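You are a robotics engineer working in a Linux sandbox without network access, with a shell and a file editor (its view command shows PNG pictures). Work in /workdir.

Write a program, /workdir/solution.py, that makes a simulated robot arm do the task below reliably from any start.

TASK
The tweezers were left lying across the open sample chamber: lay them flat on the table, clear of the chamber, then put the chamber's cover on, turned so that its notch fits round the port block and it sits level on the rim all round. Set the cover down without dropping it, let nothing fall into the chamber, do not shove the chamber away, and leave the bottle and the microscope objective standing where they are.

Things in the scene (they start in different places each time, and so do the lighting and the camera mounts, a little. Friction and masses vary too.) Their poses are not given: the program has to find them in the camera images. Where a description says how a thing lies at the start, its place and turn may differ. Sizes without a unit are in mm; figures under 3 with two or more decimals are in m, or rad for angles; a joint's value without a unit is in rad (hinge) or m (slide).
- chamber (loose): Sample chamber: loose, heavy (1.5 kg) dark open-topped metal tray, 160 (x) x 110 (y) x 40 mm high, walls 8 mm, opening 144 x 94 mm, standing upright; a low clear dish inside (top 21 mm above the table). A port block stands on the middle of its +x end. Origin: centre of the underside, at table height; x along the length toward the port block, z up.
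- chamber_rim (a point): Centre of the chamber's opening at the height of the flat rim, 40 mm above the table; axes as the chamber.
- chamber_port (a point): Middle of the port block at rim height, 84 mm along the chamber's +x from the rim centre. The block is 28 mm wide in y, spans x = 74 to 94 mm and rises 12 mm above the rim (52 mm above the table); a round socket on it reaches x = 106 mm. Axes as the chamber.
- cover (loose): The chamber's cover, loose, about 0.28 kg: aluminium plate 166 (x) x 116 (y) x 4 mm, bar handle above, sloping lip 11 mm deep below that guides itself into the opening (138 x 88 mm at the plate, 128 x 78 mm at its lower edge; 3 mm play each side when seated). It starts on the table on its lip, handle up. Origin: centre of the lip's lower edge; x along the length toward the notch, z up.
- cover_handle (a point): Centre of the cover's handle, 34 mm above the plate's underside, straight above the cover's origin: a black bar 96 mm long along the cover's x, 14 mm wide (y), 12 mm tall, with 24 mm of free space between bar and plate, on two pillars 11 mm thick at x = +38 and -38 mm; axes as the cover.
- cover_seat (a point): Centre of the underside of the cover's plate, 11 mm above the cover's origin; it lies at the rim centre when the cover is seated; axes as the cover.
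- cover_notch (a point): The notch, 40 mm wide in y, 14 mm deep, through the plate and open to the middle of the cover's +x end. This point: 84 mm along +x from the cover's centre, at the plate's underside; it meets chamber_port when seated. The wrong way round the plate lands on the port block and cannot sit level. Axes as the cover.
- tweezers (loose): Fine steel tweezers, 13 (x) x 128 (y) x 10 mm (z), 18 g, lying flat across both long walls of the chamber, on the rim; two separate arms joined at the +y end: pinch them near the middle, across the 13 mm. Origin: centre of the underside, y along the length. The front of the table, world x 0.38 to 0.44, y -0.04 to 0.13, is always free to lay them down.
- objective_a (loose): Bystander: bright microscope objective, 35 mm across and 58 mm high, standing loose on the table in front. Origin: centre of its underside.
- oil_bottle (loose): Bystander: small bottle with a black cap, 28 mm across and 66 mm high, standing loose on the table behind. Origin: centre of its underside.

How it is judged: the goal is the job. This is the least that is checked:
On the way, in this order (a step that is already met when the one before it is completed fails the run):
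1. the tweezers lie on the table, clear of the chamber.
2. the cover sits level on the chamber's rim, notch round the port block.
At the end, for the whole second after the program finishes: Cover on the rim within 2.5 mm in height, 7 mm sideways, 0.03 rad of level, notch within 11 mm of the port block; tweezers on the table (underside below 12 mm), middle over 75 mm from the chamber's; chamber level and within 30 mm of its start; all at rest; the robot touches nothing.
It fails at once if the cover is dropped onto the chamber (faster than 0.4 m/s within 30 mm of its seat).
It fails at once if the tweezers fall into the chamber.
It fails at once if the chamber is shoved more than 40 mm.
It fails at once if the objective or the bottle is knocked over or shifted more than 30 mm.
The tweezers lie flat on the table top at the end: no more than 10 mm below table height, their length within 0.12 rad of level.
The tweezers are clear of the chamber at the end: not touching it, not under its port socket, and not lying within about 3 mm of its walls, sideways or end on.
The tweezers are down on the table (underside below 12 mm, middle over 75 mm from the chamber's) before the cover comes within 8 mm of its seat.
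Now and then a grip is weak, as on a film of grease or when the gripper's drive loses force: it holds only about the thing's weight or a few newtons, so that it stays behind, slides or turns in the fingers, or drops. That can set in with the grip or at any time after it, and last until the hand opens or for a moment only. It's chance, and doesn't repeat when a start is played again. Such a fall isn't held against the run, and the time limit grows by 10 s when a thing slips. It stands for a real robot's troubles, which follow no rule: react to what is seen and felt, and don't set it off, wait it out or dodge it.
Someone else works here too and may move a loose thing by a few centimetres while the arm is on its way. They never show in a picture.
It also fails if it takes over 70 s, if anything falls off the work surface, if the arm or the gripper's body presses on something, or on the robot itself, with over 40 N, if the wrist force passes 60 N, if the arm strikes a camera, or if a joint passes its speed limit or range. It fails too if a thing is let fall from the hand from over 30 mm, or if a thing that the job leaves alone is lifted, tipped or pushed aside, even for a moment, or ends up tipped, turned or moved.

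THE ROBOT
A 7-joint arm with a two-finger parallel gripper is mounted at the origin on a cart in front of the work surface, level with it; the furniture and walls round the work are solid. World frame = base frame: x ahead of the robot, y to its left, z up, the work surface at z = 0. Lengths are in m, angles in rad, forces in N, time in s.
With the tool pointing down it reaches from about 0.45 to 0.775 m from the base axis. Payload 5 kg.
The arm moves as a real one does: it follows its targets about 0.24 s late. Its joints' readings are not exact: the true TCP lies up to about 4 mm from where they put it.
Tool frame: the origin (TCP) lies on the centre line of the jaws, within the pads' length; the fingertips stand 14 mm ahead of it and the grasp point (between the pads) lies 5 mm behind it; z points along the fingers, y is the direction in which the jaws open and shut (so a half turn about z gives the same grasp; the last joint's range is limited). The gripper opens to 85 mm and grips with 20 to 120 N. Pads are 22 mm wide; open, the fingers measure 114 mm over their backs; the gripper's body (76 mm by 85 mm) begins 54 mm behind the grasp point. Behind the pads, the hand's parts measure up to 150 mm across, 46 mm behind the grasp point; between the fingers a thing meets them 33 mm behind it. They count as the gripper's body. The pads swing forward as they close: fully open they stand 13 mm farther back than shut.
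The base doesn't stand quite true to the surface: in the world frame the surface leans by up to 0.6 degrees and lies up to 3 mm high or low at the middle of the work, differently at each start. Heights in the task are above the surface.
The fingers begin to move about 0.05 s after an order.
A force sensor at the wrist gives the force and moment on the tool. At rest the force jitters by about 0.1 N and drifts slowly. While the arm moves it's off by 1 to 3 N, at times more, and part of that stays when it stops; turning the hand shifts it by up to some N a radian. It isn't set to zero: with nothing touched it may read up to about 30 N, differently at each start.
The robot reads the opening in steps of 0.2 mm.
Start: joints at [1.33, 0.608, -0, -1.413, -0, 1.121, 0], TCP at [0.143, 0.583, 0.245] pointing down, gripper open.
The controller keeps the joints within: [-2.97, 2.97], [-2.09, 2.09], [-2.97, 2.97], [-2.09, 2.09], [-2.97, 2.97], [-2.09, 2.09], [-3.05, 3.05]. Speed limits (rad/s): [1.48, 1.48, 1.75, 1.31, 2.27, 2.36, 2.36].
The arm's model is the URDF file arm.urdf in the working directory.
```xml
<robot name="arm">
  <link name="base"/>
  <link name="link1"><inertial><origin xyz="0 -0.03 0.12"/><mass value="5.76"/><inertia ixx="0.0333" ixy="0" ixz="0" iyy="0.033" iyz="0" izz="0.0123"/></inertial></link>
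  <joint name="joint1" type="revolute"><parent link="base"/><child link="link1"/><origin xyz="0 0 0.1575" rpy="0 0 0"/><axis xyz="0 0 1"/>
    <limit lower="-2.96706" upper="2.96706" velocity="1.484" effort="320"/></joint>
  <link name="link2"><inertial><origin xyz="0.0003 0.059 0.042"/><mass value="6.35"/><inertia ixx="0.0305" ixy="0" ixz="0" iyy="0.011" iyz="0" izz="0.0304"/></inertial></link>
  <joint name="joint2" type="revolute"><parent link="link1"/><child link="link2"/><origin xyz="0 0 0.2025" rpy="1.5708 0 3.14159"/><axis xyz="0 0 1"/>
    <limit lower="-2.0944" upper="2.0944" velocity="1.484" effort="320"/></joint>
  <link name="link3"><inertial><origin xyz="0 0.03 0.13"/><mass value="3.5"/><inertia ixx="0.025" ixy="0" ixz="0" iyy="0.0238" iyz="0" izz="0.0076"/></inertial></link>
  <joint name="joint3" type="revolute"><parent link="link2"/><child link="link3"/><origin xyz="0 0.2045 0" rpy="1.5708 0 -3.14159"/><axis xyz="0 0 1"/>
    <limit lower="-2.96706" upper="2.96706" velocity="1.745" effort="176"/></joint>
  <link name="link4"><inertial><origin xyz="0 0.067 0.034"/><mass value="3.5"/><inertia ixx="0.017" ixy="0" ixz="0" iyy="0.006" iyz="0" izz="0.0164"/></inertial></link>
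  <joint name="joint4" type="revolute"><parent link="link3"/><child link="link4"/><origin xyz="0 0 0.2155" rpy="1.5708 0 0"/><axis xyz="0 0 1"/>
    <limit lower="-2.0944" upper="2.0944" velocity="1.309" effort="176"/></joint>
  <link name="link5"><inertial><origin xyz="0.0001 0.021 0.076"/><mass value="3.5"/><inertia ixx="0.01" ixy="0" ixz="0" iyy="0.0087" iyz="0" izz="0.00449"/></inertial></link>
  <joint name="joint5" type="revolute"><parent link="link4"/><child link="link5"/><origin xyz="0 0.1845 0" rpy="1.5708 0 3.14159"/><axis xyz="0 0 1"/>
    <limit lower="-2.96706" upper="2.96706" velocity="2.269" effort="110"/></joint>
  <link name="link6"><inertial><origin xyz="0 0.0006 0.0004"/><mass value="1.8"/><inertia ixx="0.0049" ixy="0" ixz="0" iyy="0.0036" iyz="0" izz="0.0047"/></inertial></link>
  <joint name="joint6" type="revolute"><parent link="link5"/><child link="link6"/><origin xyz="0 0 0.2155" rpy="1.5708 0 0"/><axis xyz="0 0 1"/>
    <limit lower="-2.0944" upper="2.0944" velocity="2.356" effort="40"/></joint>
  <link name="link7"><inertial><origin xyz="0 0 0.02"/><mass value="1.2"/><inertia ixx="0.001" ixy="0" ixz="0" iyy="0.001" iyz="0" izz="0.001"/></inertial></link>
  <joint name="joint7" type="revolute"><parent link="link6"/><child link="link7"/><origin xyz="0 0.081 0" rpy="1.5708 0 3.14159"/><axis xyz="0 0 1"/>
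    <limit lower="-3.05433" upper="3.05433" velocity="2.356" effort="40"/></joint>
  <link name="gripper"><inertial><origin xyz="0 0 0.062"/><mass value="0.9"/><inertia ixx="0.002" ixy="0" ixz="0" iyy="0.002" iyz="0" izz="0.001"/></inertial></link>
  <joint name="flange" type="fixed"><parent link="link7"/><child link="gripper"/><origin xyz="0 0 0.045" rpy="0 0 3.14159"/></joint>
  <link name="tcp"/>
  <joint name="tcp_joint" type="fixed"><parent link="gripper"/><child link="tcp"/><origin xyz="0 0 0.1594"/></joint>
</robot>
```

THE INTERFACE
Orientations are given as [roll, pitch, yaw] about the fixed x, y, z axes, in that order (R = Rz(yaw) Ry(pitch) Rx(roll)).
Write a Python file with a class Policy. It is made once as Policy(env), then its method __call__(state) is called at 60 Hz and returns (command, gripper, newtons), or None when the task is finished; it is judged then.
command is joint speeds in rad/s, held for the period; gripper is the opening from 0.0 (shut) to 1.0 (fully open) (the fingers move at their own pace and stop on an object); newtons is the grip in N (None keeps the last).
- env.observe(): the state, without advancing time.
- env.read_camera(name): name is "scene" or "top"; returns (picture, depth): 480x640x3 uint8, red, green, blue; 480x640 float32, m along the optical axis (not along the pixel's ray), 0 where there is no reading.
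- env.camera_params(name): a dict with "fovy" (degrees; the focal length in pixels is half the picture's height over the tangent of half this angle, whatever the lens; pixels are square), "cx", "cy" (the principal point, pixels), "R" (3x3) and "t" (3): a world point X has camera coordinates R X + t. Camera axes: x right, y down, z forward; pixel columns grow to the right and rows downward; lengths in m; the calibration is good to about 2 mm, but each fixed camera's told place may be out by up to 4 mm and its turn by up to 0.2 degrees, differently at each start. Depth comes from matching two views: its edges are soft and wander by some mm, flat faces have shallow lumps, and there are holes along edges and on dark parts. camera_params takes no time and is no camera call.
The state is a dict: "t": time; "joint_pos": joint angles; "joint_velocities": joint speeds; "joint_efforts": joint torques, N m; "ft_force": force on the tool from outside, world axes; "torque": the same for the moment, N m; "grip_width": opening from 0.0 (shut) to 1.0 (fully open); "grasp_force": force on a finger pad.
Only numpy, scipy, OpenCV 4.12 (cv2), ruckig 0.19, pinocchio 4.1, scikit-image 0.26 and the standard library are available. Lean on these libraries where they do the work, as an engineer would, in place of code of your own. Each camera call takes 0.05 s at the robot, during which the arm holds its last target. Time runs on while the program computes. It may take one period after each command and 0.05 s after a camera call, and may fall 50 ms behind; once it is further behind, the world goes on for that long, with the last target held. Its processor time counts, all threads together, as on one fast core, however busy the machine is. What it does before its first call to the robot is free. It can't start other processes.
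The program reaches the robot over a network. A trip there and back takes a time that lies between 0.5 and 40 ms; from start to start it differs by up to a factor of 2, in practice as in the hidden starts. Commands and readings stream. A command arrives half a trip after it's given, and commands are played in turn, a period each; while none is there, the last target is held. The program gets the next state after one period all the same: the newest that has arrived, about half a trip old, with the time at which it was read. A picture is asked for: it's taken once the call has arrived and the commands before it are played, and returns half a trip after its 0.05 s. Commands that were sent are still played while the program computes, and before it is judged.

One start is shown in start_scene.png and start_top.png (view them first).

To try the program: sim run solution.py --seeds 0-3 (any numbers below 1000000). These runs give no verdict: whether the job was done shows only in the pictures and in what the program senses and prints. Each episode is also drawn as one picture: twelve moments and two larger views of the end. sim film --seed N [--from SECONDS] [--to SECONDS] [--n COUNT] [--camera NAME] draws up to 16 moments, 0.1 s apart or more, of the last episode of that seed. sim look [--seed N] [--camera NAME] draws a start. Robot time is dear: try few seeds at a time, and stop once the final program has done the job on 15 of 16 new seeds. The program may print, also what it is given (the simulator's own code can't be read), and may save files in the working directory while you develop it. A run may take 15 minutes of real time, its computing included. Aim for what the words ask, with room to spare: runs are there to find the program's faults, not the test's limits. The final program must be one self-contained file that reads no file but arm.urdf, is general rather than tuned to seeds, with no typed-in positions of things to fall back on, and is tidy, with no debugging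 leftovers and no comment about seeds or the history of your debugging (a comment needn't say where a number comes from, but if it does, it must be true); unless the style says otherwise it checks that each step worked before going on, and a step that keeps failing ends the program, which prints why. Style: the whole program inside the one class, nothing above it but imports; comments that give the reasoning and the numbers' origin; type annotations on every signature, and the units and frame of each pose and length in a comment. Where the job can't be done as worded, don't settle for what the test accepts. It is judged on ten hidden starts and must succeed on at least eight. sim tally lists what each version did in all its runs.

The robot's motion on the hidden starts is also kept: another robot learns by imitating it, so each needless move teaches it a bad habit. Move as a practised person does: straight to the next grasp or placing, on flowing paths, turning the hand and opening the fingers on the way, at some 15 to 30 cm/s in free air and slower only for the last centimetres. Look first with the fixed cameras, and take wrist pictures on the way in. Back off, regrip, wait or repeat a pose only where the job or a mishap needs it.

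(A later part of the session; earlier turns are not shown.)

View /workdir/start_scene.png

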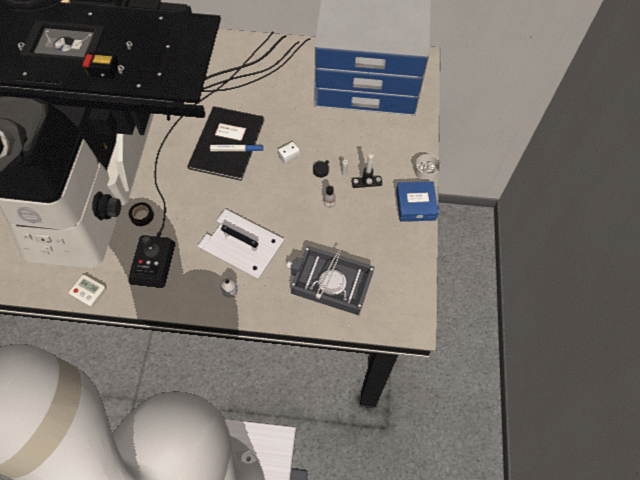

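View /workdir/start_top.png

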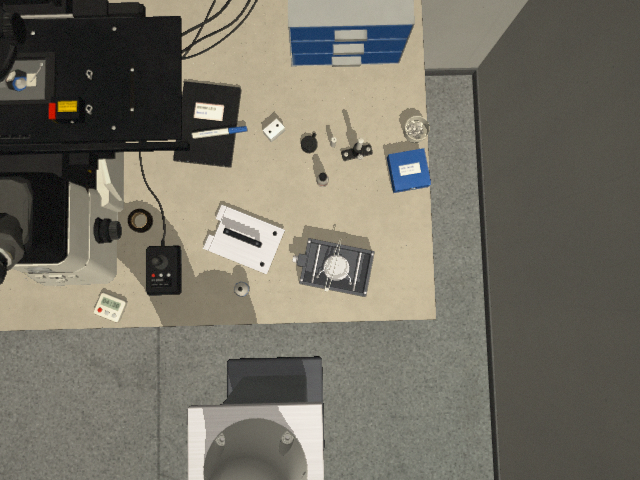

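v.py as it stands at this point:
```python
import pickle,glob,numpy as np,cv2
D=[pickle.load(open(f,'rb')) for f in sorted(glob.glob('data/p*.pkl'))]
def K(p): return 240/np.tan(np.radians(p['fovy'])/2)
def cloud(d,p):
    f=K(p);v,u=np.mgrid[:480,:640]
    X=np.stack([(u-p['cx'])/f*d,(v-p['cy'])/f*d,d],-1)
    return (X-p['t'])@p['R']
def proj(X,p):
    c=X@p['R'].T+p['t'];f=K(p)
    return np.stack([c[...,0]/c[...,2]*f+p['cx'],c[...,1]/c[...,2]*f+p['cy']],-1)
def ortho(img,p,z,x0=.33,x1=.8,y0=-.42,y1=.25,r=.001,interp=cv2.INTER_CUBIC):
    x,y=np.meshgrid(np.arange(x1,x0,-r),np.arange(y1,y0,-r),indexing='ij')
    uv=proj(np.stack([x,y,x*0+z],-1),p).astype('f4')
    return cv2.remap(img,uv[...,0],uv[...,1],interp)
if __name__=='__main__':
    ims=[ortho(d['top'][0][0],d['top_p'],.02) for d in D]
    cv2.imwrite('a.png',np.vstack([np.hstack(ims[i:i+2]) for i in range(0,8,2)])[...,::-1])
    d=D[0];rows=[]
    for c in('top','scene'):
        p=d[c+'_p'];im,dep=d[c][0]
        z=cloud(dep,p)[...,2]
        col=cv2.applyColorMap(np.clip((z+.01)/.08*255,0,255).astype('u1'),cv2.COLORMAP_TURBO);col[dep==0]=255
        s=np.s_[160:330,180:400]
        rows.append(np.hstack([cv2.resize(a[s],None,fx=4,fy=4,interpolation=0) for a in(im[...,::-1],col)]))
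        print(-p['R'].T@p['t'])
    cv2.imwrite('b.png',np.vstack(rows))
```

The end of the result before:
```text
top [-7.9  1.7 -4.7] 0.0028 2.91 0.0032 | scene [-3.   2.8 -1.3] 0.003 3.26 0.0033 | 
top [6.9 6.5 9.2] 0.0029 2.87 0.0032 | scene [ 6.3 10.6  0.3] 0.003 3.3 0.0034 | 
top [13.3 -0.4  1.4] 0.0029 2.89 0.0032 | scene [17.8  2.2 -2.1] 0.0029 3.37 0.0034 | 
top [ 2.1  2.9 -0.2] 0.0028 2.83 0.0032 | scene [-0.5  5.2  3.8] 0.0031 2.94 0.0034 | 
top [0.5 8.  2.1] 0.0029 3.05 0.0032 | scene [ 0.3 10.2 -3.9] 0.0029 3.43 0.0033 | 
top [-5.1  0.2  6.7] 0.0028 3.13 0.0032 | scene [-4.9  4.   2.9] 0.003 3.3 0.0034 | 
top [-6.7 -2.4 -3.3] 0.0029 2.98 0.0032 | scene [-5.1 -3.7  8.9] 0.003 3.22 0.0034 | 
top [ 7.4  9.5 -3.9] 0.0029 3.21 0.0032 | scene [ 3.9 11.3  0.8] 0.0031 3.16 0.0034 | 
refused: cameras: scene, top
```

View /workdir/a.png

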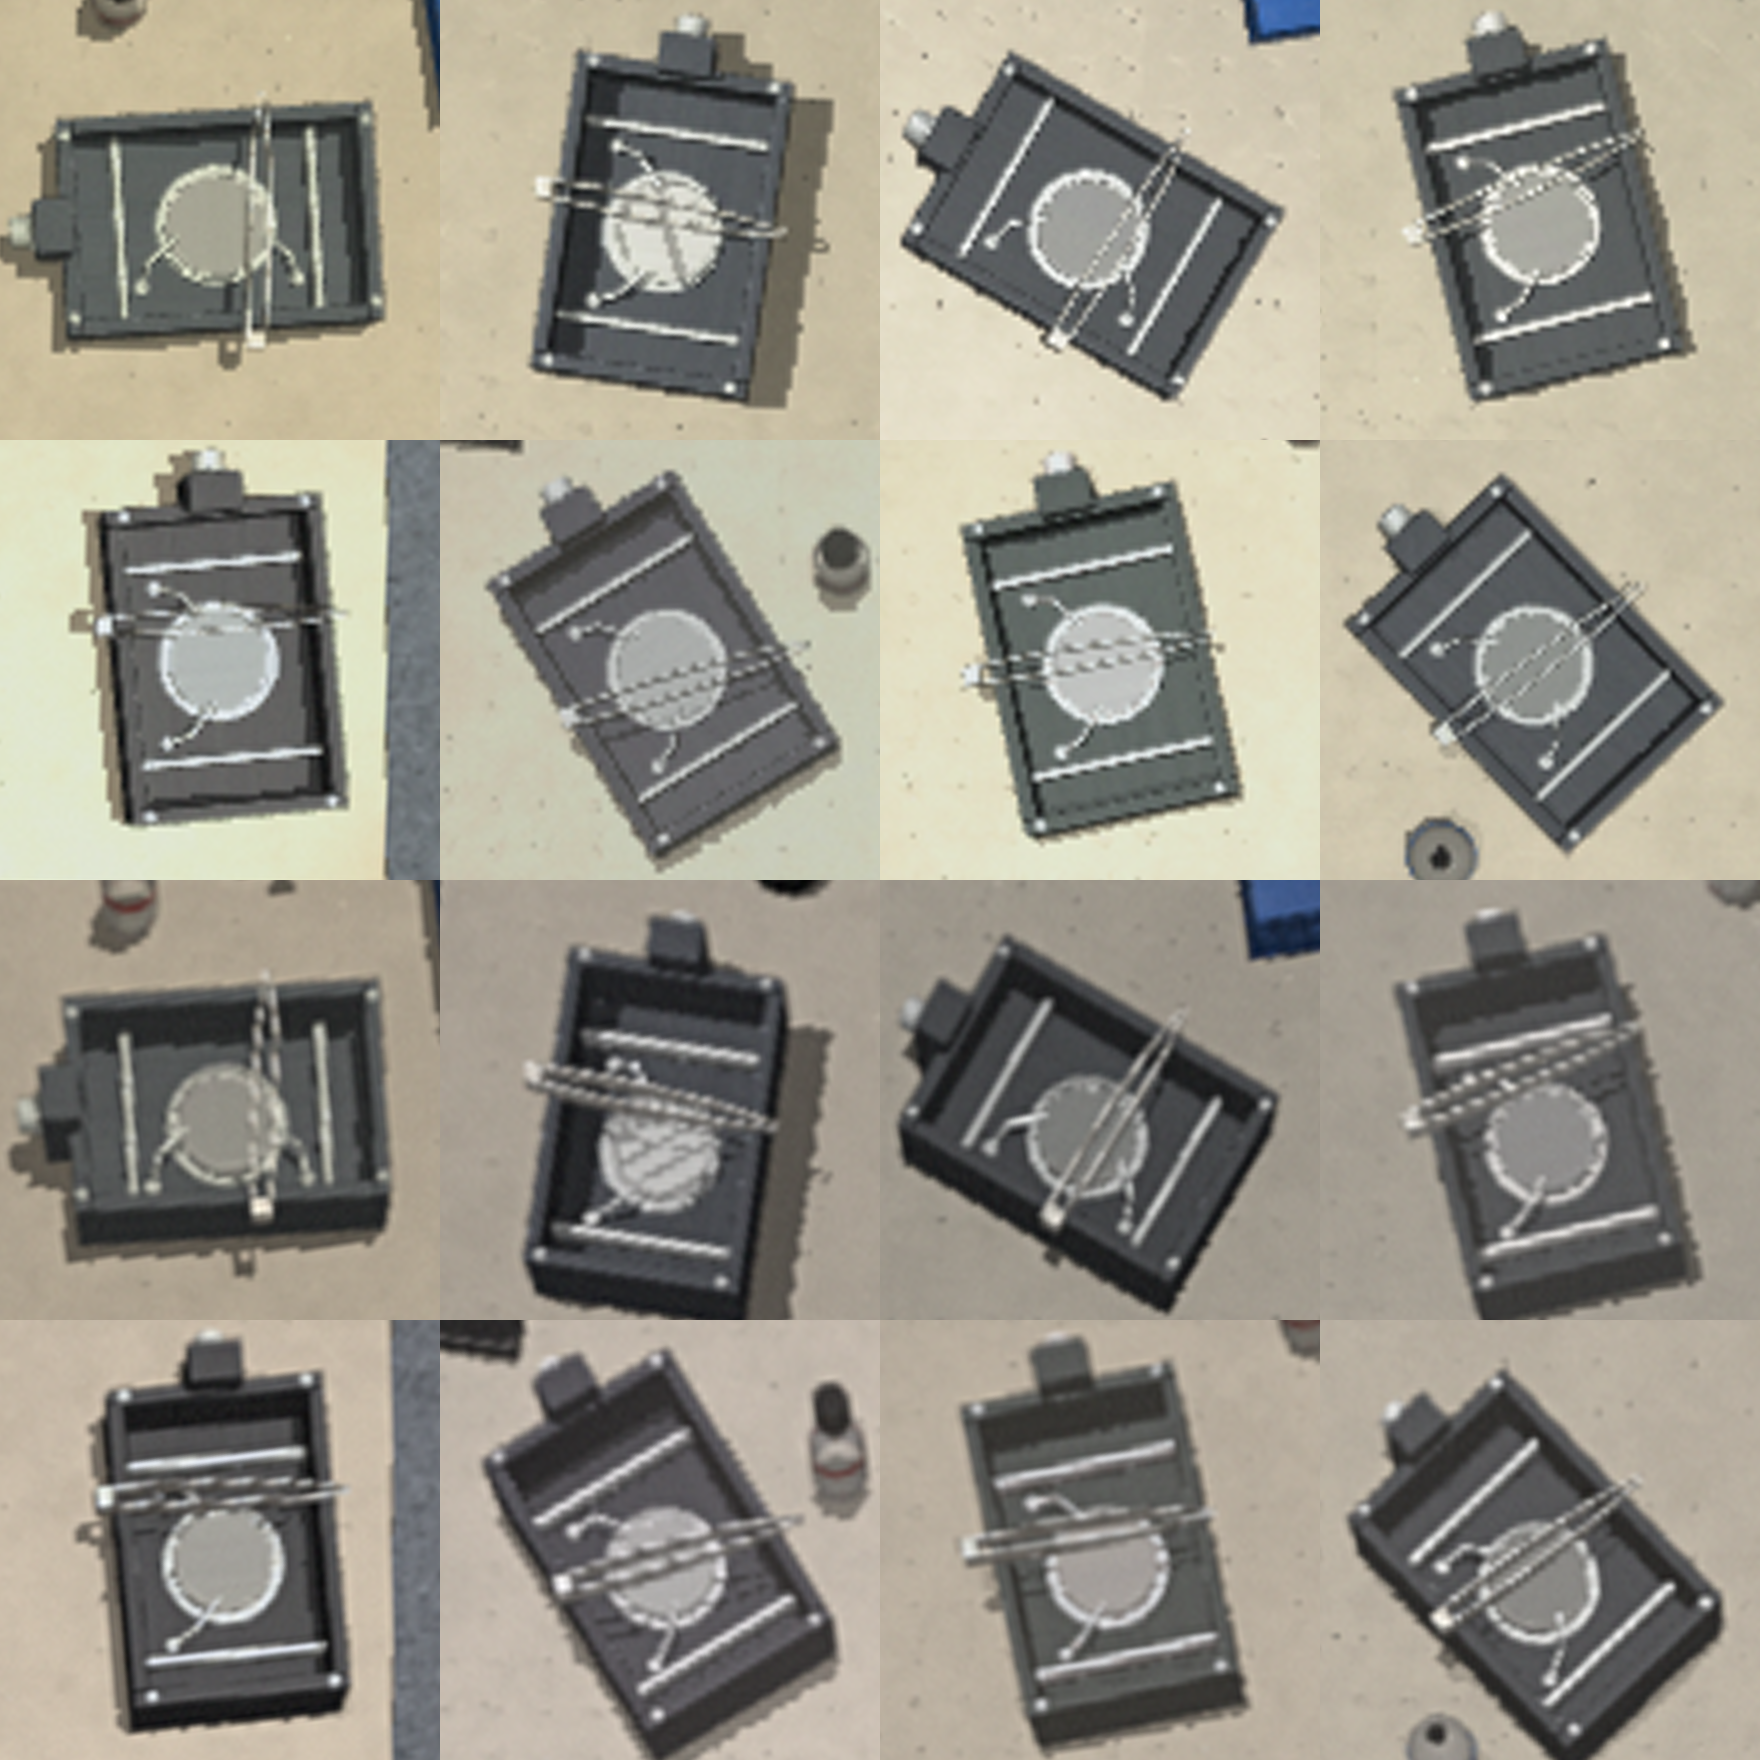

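```bash
cd /workdir; cat > v3.py <<'E'
from v import *
out=[]
for d in (D[0],D[3]):
  H=np.full((300,400),-.1,'f4')
  for c in('top','scene'):
    P=cloud(d[c][0][1],d[c+'_p'])[d[c][0][1]>0]
    i=((1.2-P[:,0])/.005).astype(int);j=((1.2-P[:,1])/.005).astype(int);m=(i>=0)&(i<300)&(j>=0)&(j<400)
    np.maximum.at(H,(i[m],j[m]),P[m,2])
    for y0 in np.arange(.15,.75,.05):
      s=P[(P[:,1]>y0)&(P[:,1]<y0+.05)&(P[:,0]>.3)&(P[:,0]<.9)]
      print(c,round(y0,2),[ (np.percentile(s[s[:,2]>z,0],.5).round(2) if (s[:,2]>z).sum()>10 else None) for z in(.06,.15,.25,.35,.45,.55)])
  col=cv2.resize(cv2.applyColorMap(np.clip((H+.1)/.8*255,0,255).astype('u1'),cv2.COLORMAP_TURBO),None,fx=3,fy=3,interpolation=0)
  for k in range(0,1200,60): col[:,k]=128
  for k in range(0,900,60): col[k]=128
  cv2.circle(col,(720,720),8,(255,255,255),-1)
  out.append(col);break
cv2.imwrite('a.png',out[0])
E
python v3.py | sed 's/np.float64//g'
```

View /workdir/a.png

```text
top 0.15 [(0.71), (0.71), (0.71), None, None, None]
top 0.2 [(0.49), (0.71), (0.71), None, None, None]
top 0.25 [(0.7), (0.7), (0.7), None, None, None]
top 0.3 [(0.48), (0.55), (0.7), (0.82), (0.82), None]
top 0.35 [(0.46), (0.48), (0.48), (0.47), (0.81), None]
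top 0.4 [(0.46), (0.47), (0.48), (0.47), None, None]
top 0.45 [(0.46), (0.47), (0.67), None, None, None]
top 0.5 [(0.46), None, None, None, None, None]
top 0.55 [None, None, None, None, None, None]
top 0.6 [None, None, None, None, None, None]
top 0.65 [None, None, None, None, None, None]
top 0.7 [None, None, None, None, None, None]
scene 0.15 [(0.71), (0.71), (0.71), None, None, None]
scene 0.2 [(0.49), (0.71), (0.71), None, None, None]
scene 0.25 [(0.7), (0.7), (0.7), None, None, None]
scene 0.3 [(0.47), (0.5), (0.7), None, None, None]
scene 0.35 [(0.45), (0.45), (0.45), (0.44), (0.46), None]
scene 0.4 [(0.46), (0.46), (0.45), (0.45), (0.76), None]
scene 0.45 [(0.46), (0.48), (0.49), (0.55), None, None]
scene 0.5 [(0.48), (0.51), (0.62), None, None, None]
scene 0.55 [(0.56), (0.7), (0.7), None, None, None]
scene 0.6 [(0.72), (0.72), (0.77), None, None, None]
scene 0.65 [(0.75), (0.77), (0.88), None, None, None]
scene 0.7 [None, None, None, None, None, None]
```

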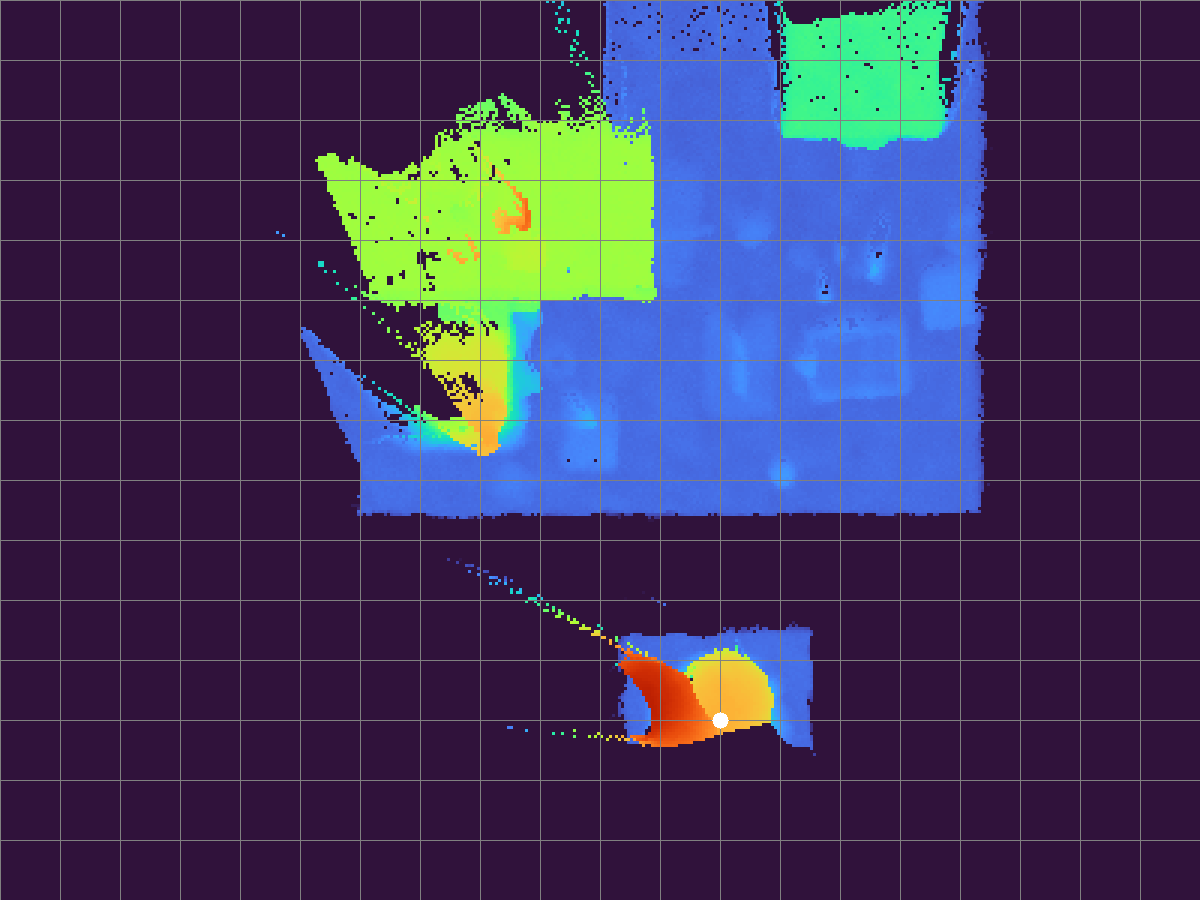

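```bash
cd /workdir; cat > v4.py <<'E'
from v import *
from scipy.optimize import minimize
CH=[(.59,-.225,1.62),(.62,-.08,-.15),(.555,-.27,1.05),(.57,-.08,.23),(.455,-.345,.08),(.61,-.03,.52),(.575,-.04,.21),(.475,-.16,.8)]
CV=[(.585,-.03,.04),(.442,-.173,-1.58),(.6,.078,-2.47),(.54,-.3,1.29),(.6,-.02,-2.08),(.516,-.318,1.25),(.497,-.323,2.13),(.6,.053,.43)]
def W(P,q):
    c,s=np.cos(q[2]),np.sin(q[2]);return np.stack([q[0]+c*P[...,0]-s*P[...,1],q[1]+s*P[...,0]+c*P[...,1],P[...,2]],-1)
def samp(g,p,X):
    uv=proj(X,p).astype('f4').reshape(-1,X.shape[-2],2);return cv2.remap(g,uv[...,0],uv[...,1],cv2.INTER_CUBIC)
chP=np.array([[sx*.074,sy*.049,.041] for sx in(1,-1) for sy in(1,-1)])
ring=lambda r:np.array([[r*np.cos(a),r*np.sin(a),0] for a in np.arange(8)*np.pi/4])
def fit(g,p,q,P,r):
    X=np.concatenate([P[:,None],P[:,None]+ring(r)],1)
    def f(q):
        v=samp(g,p,W(X,q));return -(v[:,0]-np.median(v[:,1:],1)).sum()
    G=[np.array(q)+[a,b,c] for a in np.arange(-.014,.015,.002) for b in np.arange(-.014,.015,.002) for c in np.arange(-.08,.09,.02)]
    q=min(G,key=f);return minimize(f,q,method='Nelder-Mead',options=dict(initial_simplex=np.vstack([q,q+np.diag([.001,.001,.01])]),xatol=1e-5)).x
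cvP=np.array([[-.062,.04,.016],[-.062,-.04,.016],[.038,0,.051],[-.038,0,.051]])
x,y=np.meshgrid(np.arange(.12,-.1,-.0004),np.arange(.08,-.08,-.0004),indexing='ij')
rows=[]
for c in('top','scene'):
  acc=[0]*4
  for d,a,b in zip(D,CH,CV):
    g=np.mean([k[0] for k in d[c]],(0,3)).astype('f4');p=d[c+'_p'];gb=cv2.GaussianBlur(g,(0,0),.7)
    a=fit(gb,p,a,chP,.0045);b=fit(-gb,p,b,cvP[:2],.008);print(c,a.round(4),b.round(4))
    for i,(q,z) in enumerate([(a,.04),(a,.012),(b,.015),(b,.051)]):
        acc[i]=acc[i]+samp(g,p,W(np.stack([x,y,x*0+z],-1),q))/8
  rows.append(np.hstack(acc))
  if c=='top':
    for i,(xx,yy) in [(0,(.074,.049)),(0,(-.074,.049)),(0,(-.074,-.049)),(0,(.074,-.049)),(2,(-.062,.04)),(2,(-.062,-.04))]:
        m=np.hypot(x-xx,y-yy)<(.004 if i==0 else .008);v=acc[i][m]*(1 if i==0 else -1);w=np.clip(v-(v.max()+v.min())/2,0,None);print((x[m]@w/w.sum()).round(4),(y[m]@w/w.sum()).round(4))
im=np.clip(np.vstack(rows),0,255).astype('u1');im=cv2.cvtColor(im,cv2.COLOR_GRAY2BGR)
im[::50,::4]=(0,0,255);im[::4,::50]=(0,0,255)
cv2.imwrite('a.png',im)
E
python v4.py
```

View /workdir/a.png

```text
top [ 0.5921 -0.2252  1.6744] [ 0.5853 -0.0312  0.0353]
top [ 0.6186 -0.0797 -0.1056] [ 0.4426 -0.171  -1.5554]
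top [ 0.5535 -0.2676  1.0022] [ 0.6017  0.0801 -2.4346]
top [ 0.5704 -0.0778  0.2887] [ 0.5399 -0.302   1.2898]
top [ 0.4551 -0.35    0.0453] [ 0.5979 -0.018  -2.0822]
top [ 0.6102 -0.0304  0.5993] [ 0.5179 -0.322   1.2298]
top [ 0.5792 -0.0415  0.1242] [ 0.4979 -0.3207  2.1161]
top [ 0.4728 -0.1578  0.8171] [0.5979 0.0527 0.4257]
0.0745 0.0509
-0.0736 0.0491
-0.074 -0.05
0.0743 -0.0505
-0.0621 0.0402
-0.0622 -0.0398
scene [ 0.5957 -0.2281  1.5828] [ 0.5889 -0.0335  0.0555]
scene [ 0.6092 -0.0809 -0.1857] [ 0.4384 -0.167  -1.541 ]
scene [ 0.5546 -0.2642  1.0858] [ 0.6018  0.0832 -2.4562]
scene [ 0.5656 -0.0778  0.2848] [ 0.5335 -0.3022  1.2849]
scene [ 0.4548 -0.3458  0.1183] [ 0.6002 -0.0179 -2.0738]
scene [ 0.6145 -0.0285  0.5895] [ 0.5196 -0.3181  1.2382]
scene [ 0.5771 -0.0417  0.1959] [ 0.5013 -0.3229  2.1323]
scene [ 0.4691 -0.1578  0.8132] [0.5938 0.0513 0.4237]
```

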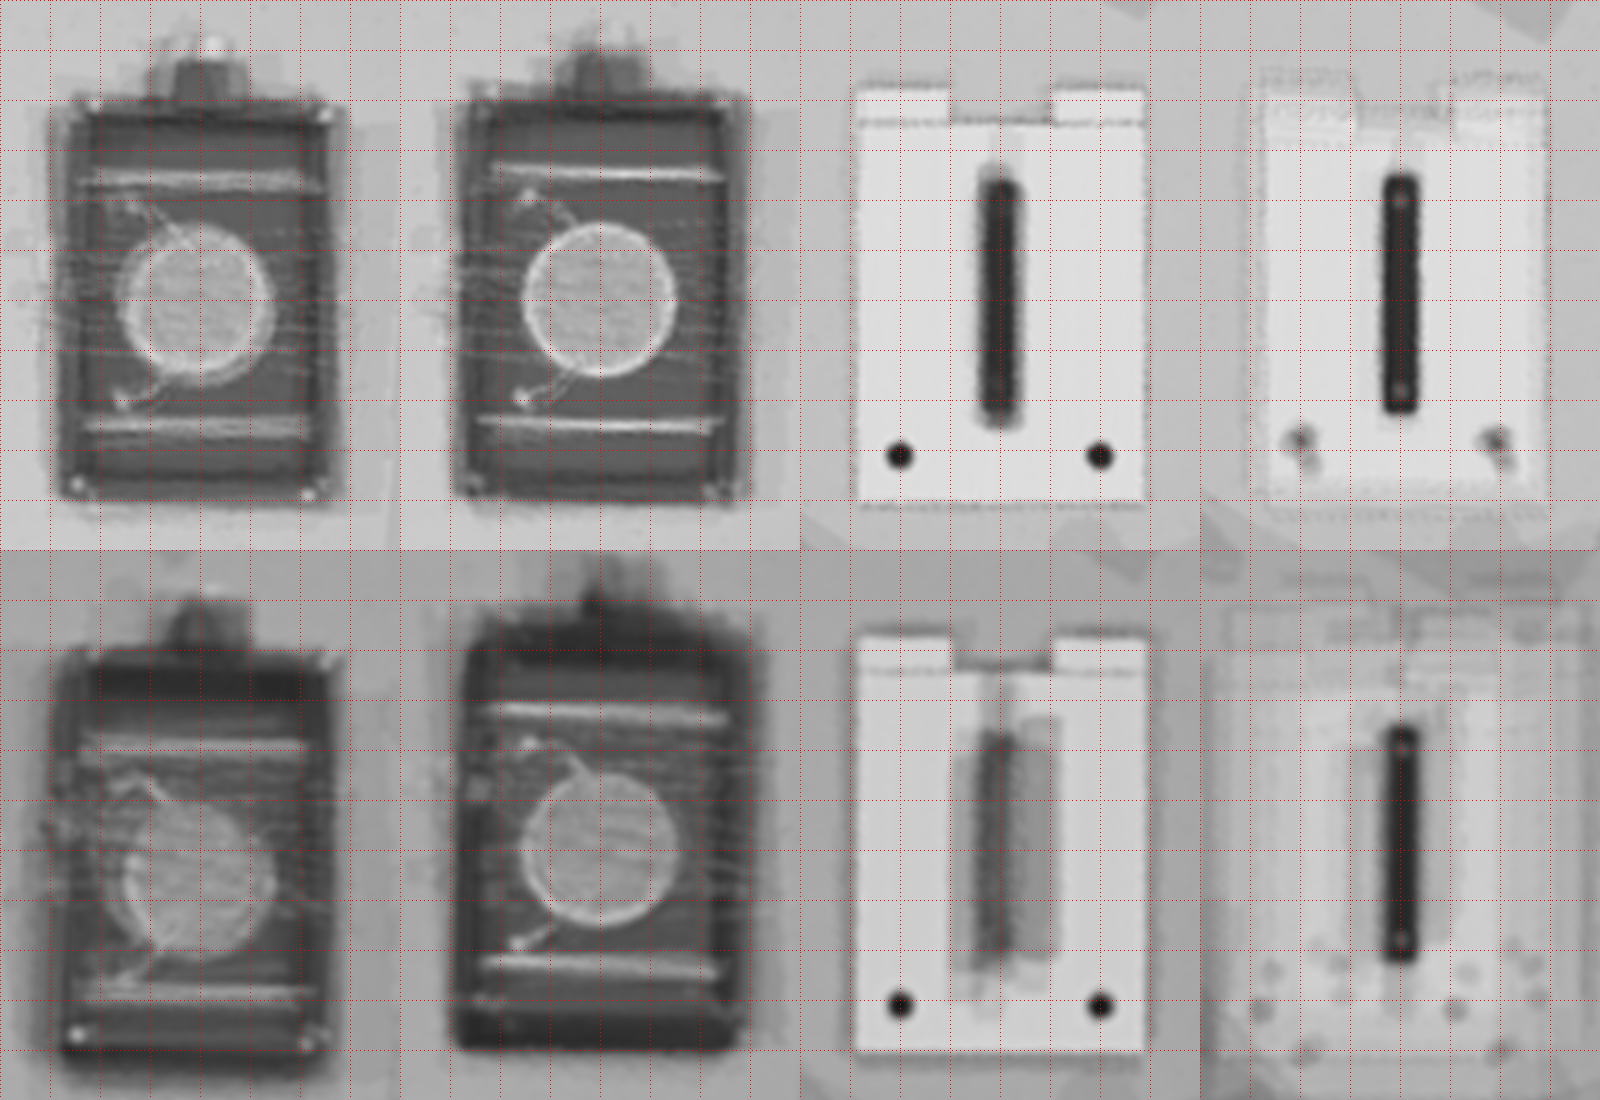

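```bash
cd /workdir; cat > v5.py <<'E'
exec(open('v4.py').read().split('cvP=')[0])
def seg(a,b,z,n,g):
    a,b=np.array(a)/1e3,np.array(b)/1e3;t=(np.arange(n)+.5)/n;P=a+t[:,None]*(b-a);d=(b-a)/np.linalg.norm(b-a);nn=np.array([d[1],-d[0]])
    return np.stack([np.c_[P+nn*g,t*0+z],np.c_[P-nn*g,t*0+z]],1),nn
def fitc(g,p,q):
    eye=-p['R'].T@p['t'];c,s=np.cos(q[2]),np.sin(q[2]);e=np.array([[c,s],[-s,c]])@(eye[:2]-q[:2])
    cs=[(80,-55),(80,55),(-80,55),(-80,-55)];X=[]
    for i in range(4):
        x,n=seg(cs[i],cs[(i+1)%4],.04,30,.002)
        if (e-x[0,0,:2])@n>0:x[...,2]=0
        X.append(x)
    X=np.concatenate(X)
    def f(q):
        v=samp(g,p,W(X,q));return -np.tanh((v[:,0]-v[:,1])/80).sum()
    G=[np.array(q)+[a,b,c] for a in np.arange(-.012,.013,.003) for b in np.arange(-.012,.013,.003) for c in np.arange(-.08,.09,.02)]
    q=min(G,key=f);return minimize(f,q,method='Nelder-Mead',options=dict(initial_simplex=np.vstack([q,q+np.diag([.001,.001,.01])]),xatol=1e-5)).x
x,y=np.meshgrid(np.arange(.12,-.1,-.0004),np.arange(.08,-.08,-.0004),indexing='ij')
rows=[];tw=[]
for c in('top','scene'):
  acc=[0]*4
  for d,a in zip(D,CH):
    g=np.mean([k[0] for k in d[c]],(0,3)).astype('f4');p=d[c+'_p'];gb=cv2.GaussianBlur(g,(0,0),.7)
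    a=fitc(gb,p,np.array(a));print(c,a.round(4))
    for i,z in enumerate([.04,.008,.014,.021]):
        acc[i]=acc[i]+samp(g,p,W(np.stack([x,y,x*0+z],-1),a))/8
    tw.append(samp(g,p,W(np.stack([x,y,x*0+.048],-1),a))[175:425])
  rows.append(np.hstack(acc))
for n,rows in(('a',rows),('b',[np.hstack(tw[i:i+4]) for i in range(0,16,4)])):
  im=np.clip(np.vstack(rows),0,255).astype('u1');im=cv2.cvtColor(im,cv2.COLOR_GRAY2BGR)
  im[::50,::4]=(0,0,255);im[::4,::50]=(0,0,255)
  cv2.imwrite(n+'.png',im)
E
python v5.py
```

View /workdir/a.png

View /workdir/b.png

```text
top [ 0.5899 -0.2181  1.6353]
top [ 0.6185 -0.081  -0.1513]
top [ 0.5533 -0.2669  1.0442]
top [ 0.5704 -0.0802  0.2487]
top [ 0.4559 -0.3494  0.089 ]
top [ 0.6094 -0.0302  0.5492]
top [ 0.5754 -0.0402  0.2093]
top [ 0.4732 -0.157   0.7683]
scene [ 0.5926 -0.2275  1.6172]
scene [ 0.615  -0.0754 -0.1476]
scene [ 0.555  -0.2636  1.0427]
scene [ 0.566  -0.0794  0.252 ]
scene [ 0.4591 -0.3496  0.089 ]
scene [ 0.6145 -0.0258  0.5491]
scene [ 0.5785 -0.0392  0.2148]
scene [ 0.4695 -0.1563  0.7618]
```

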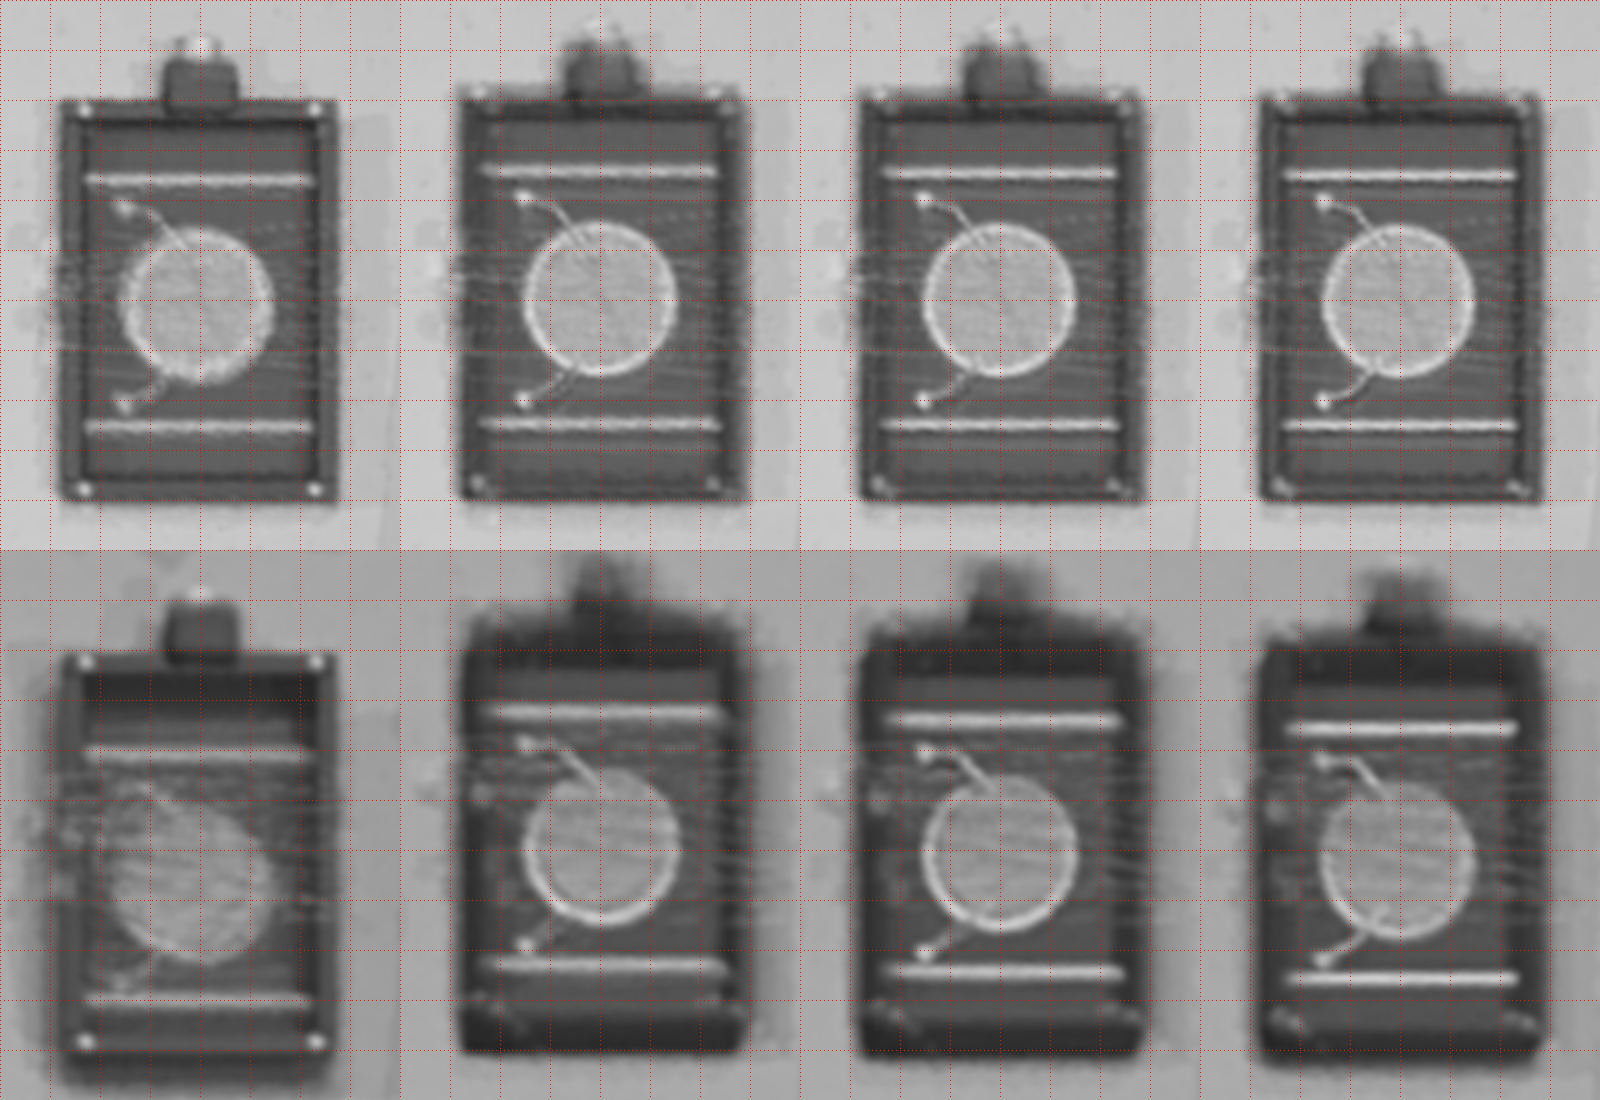

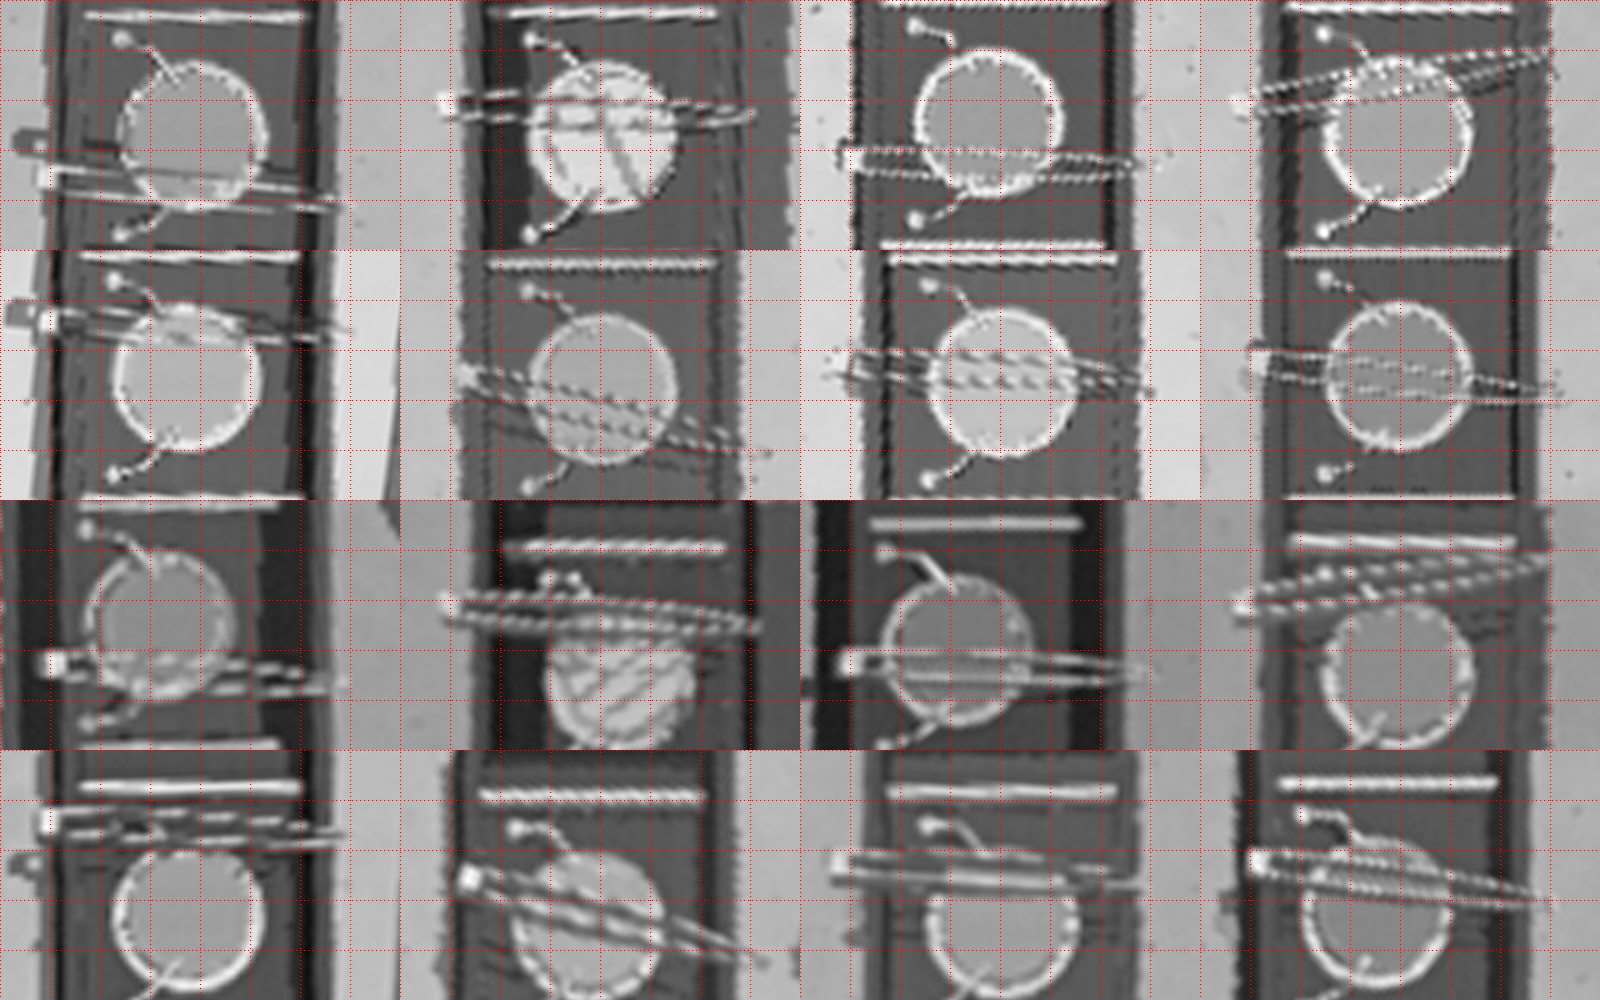

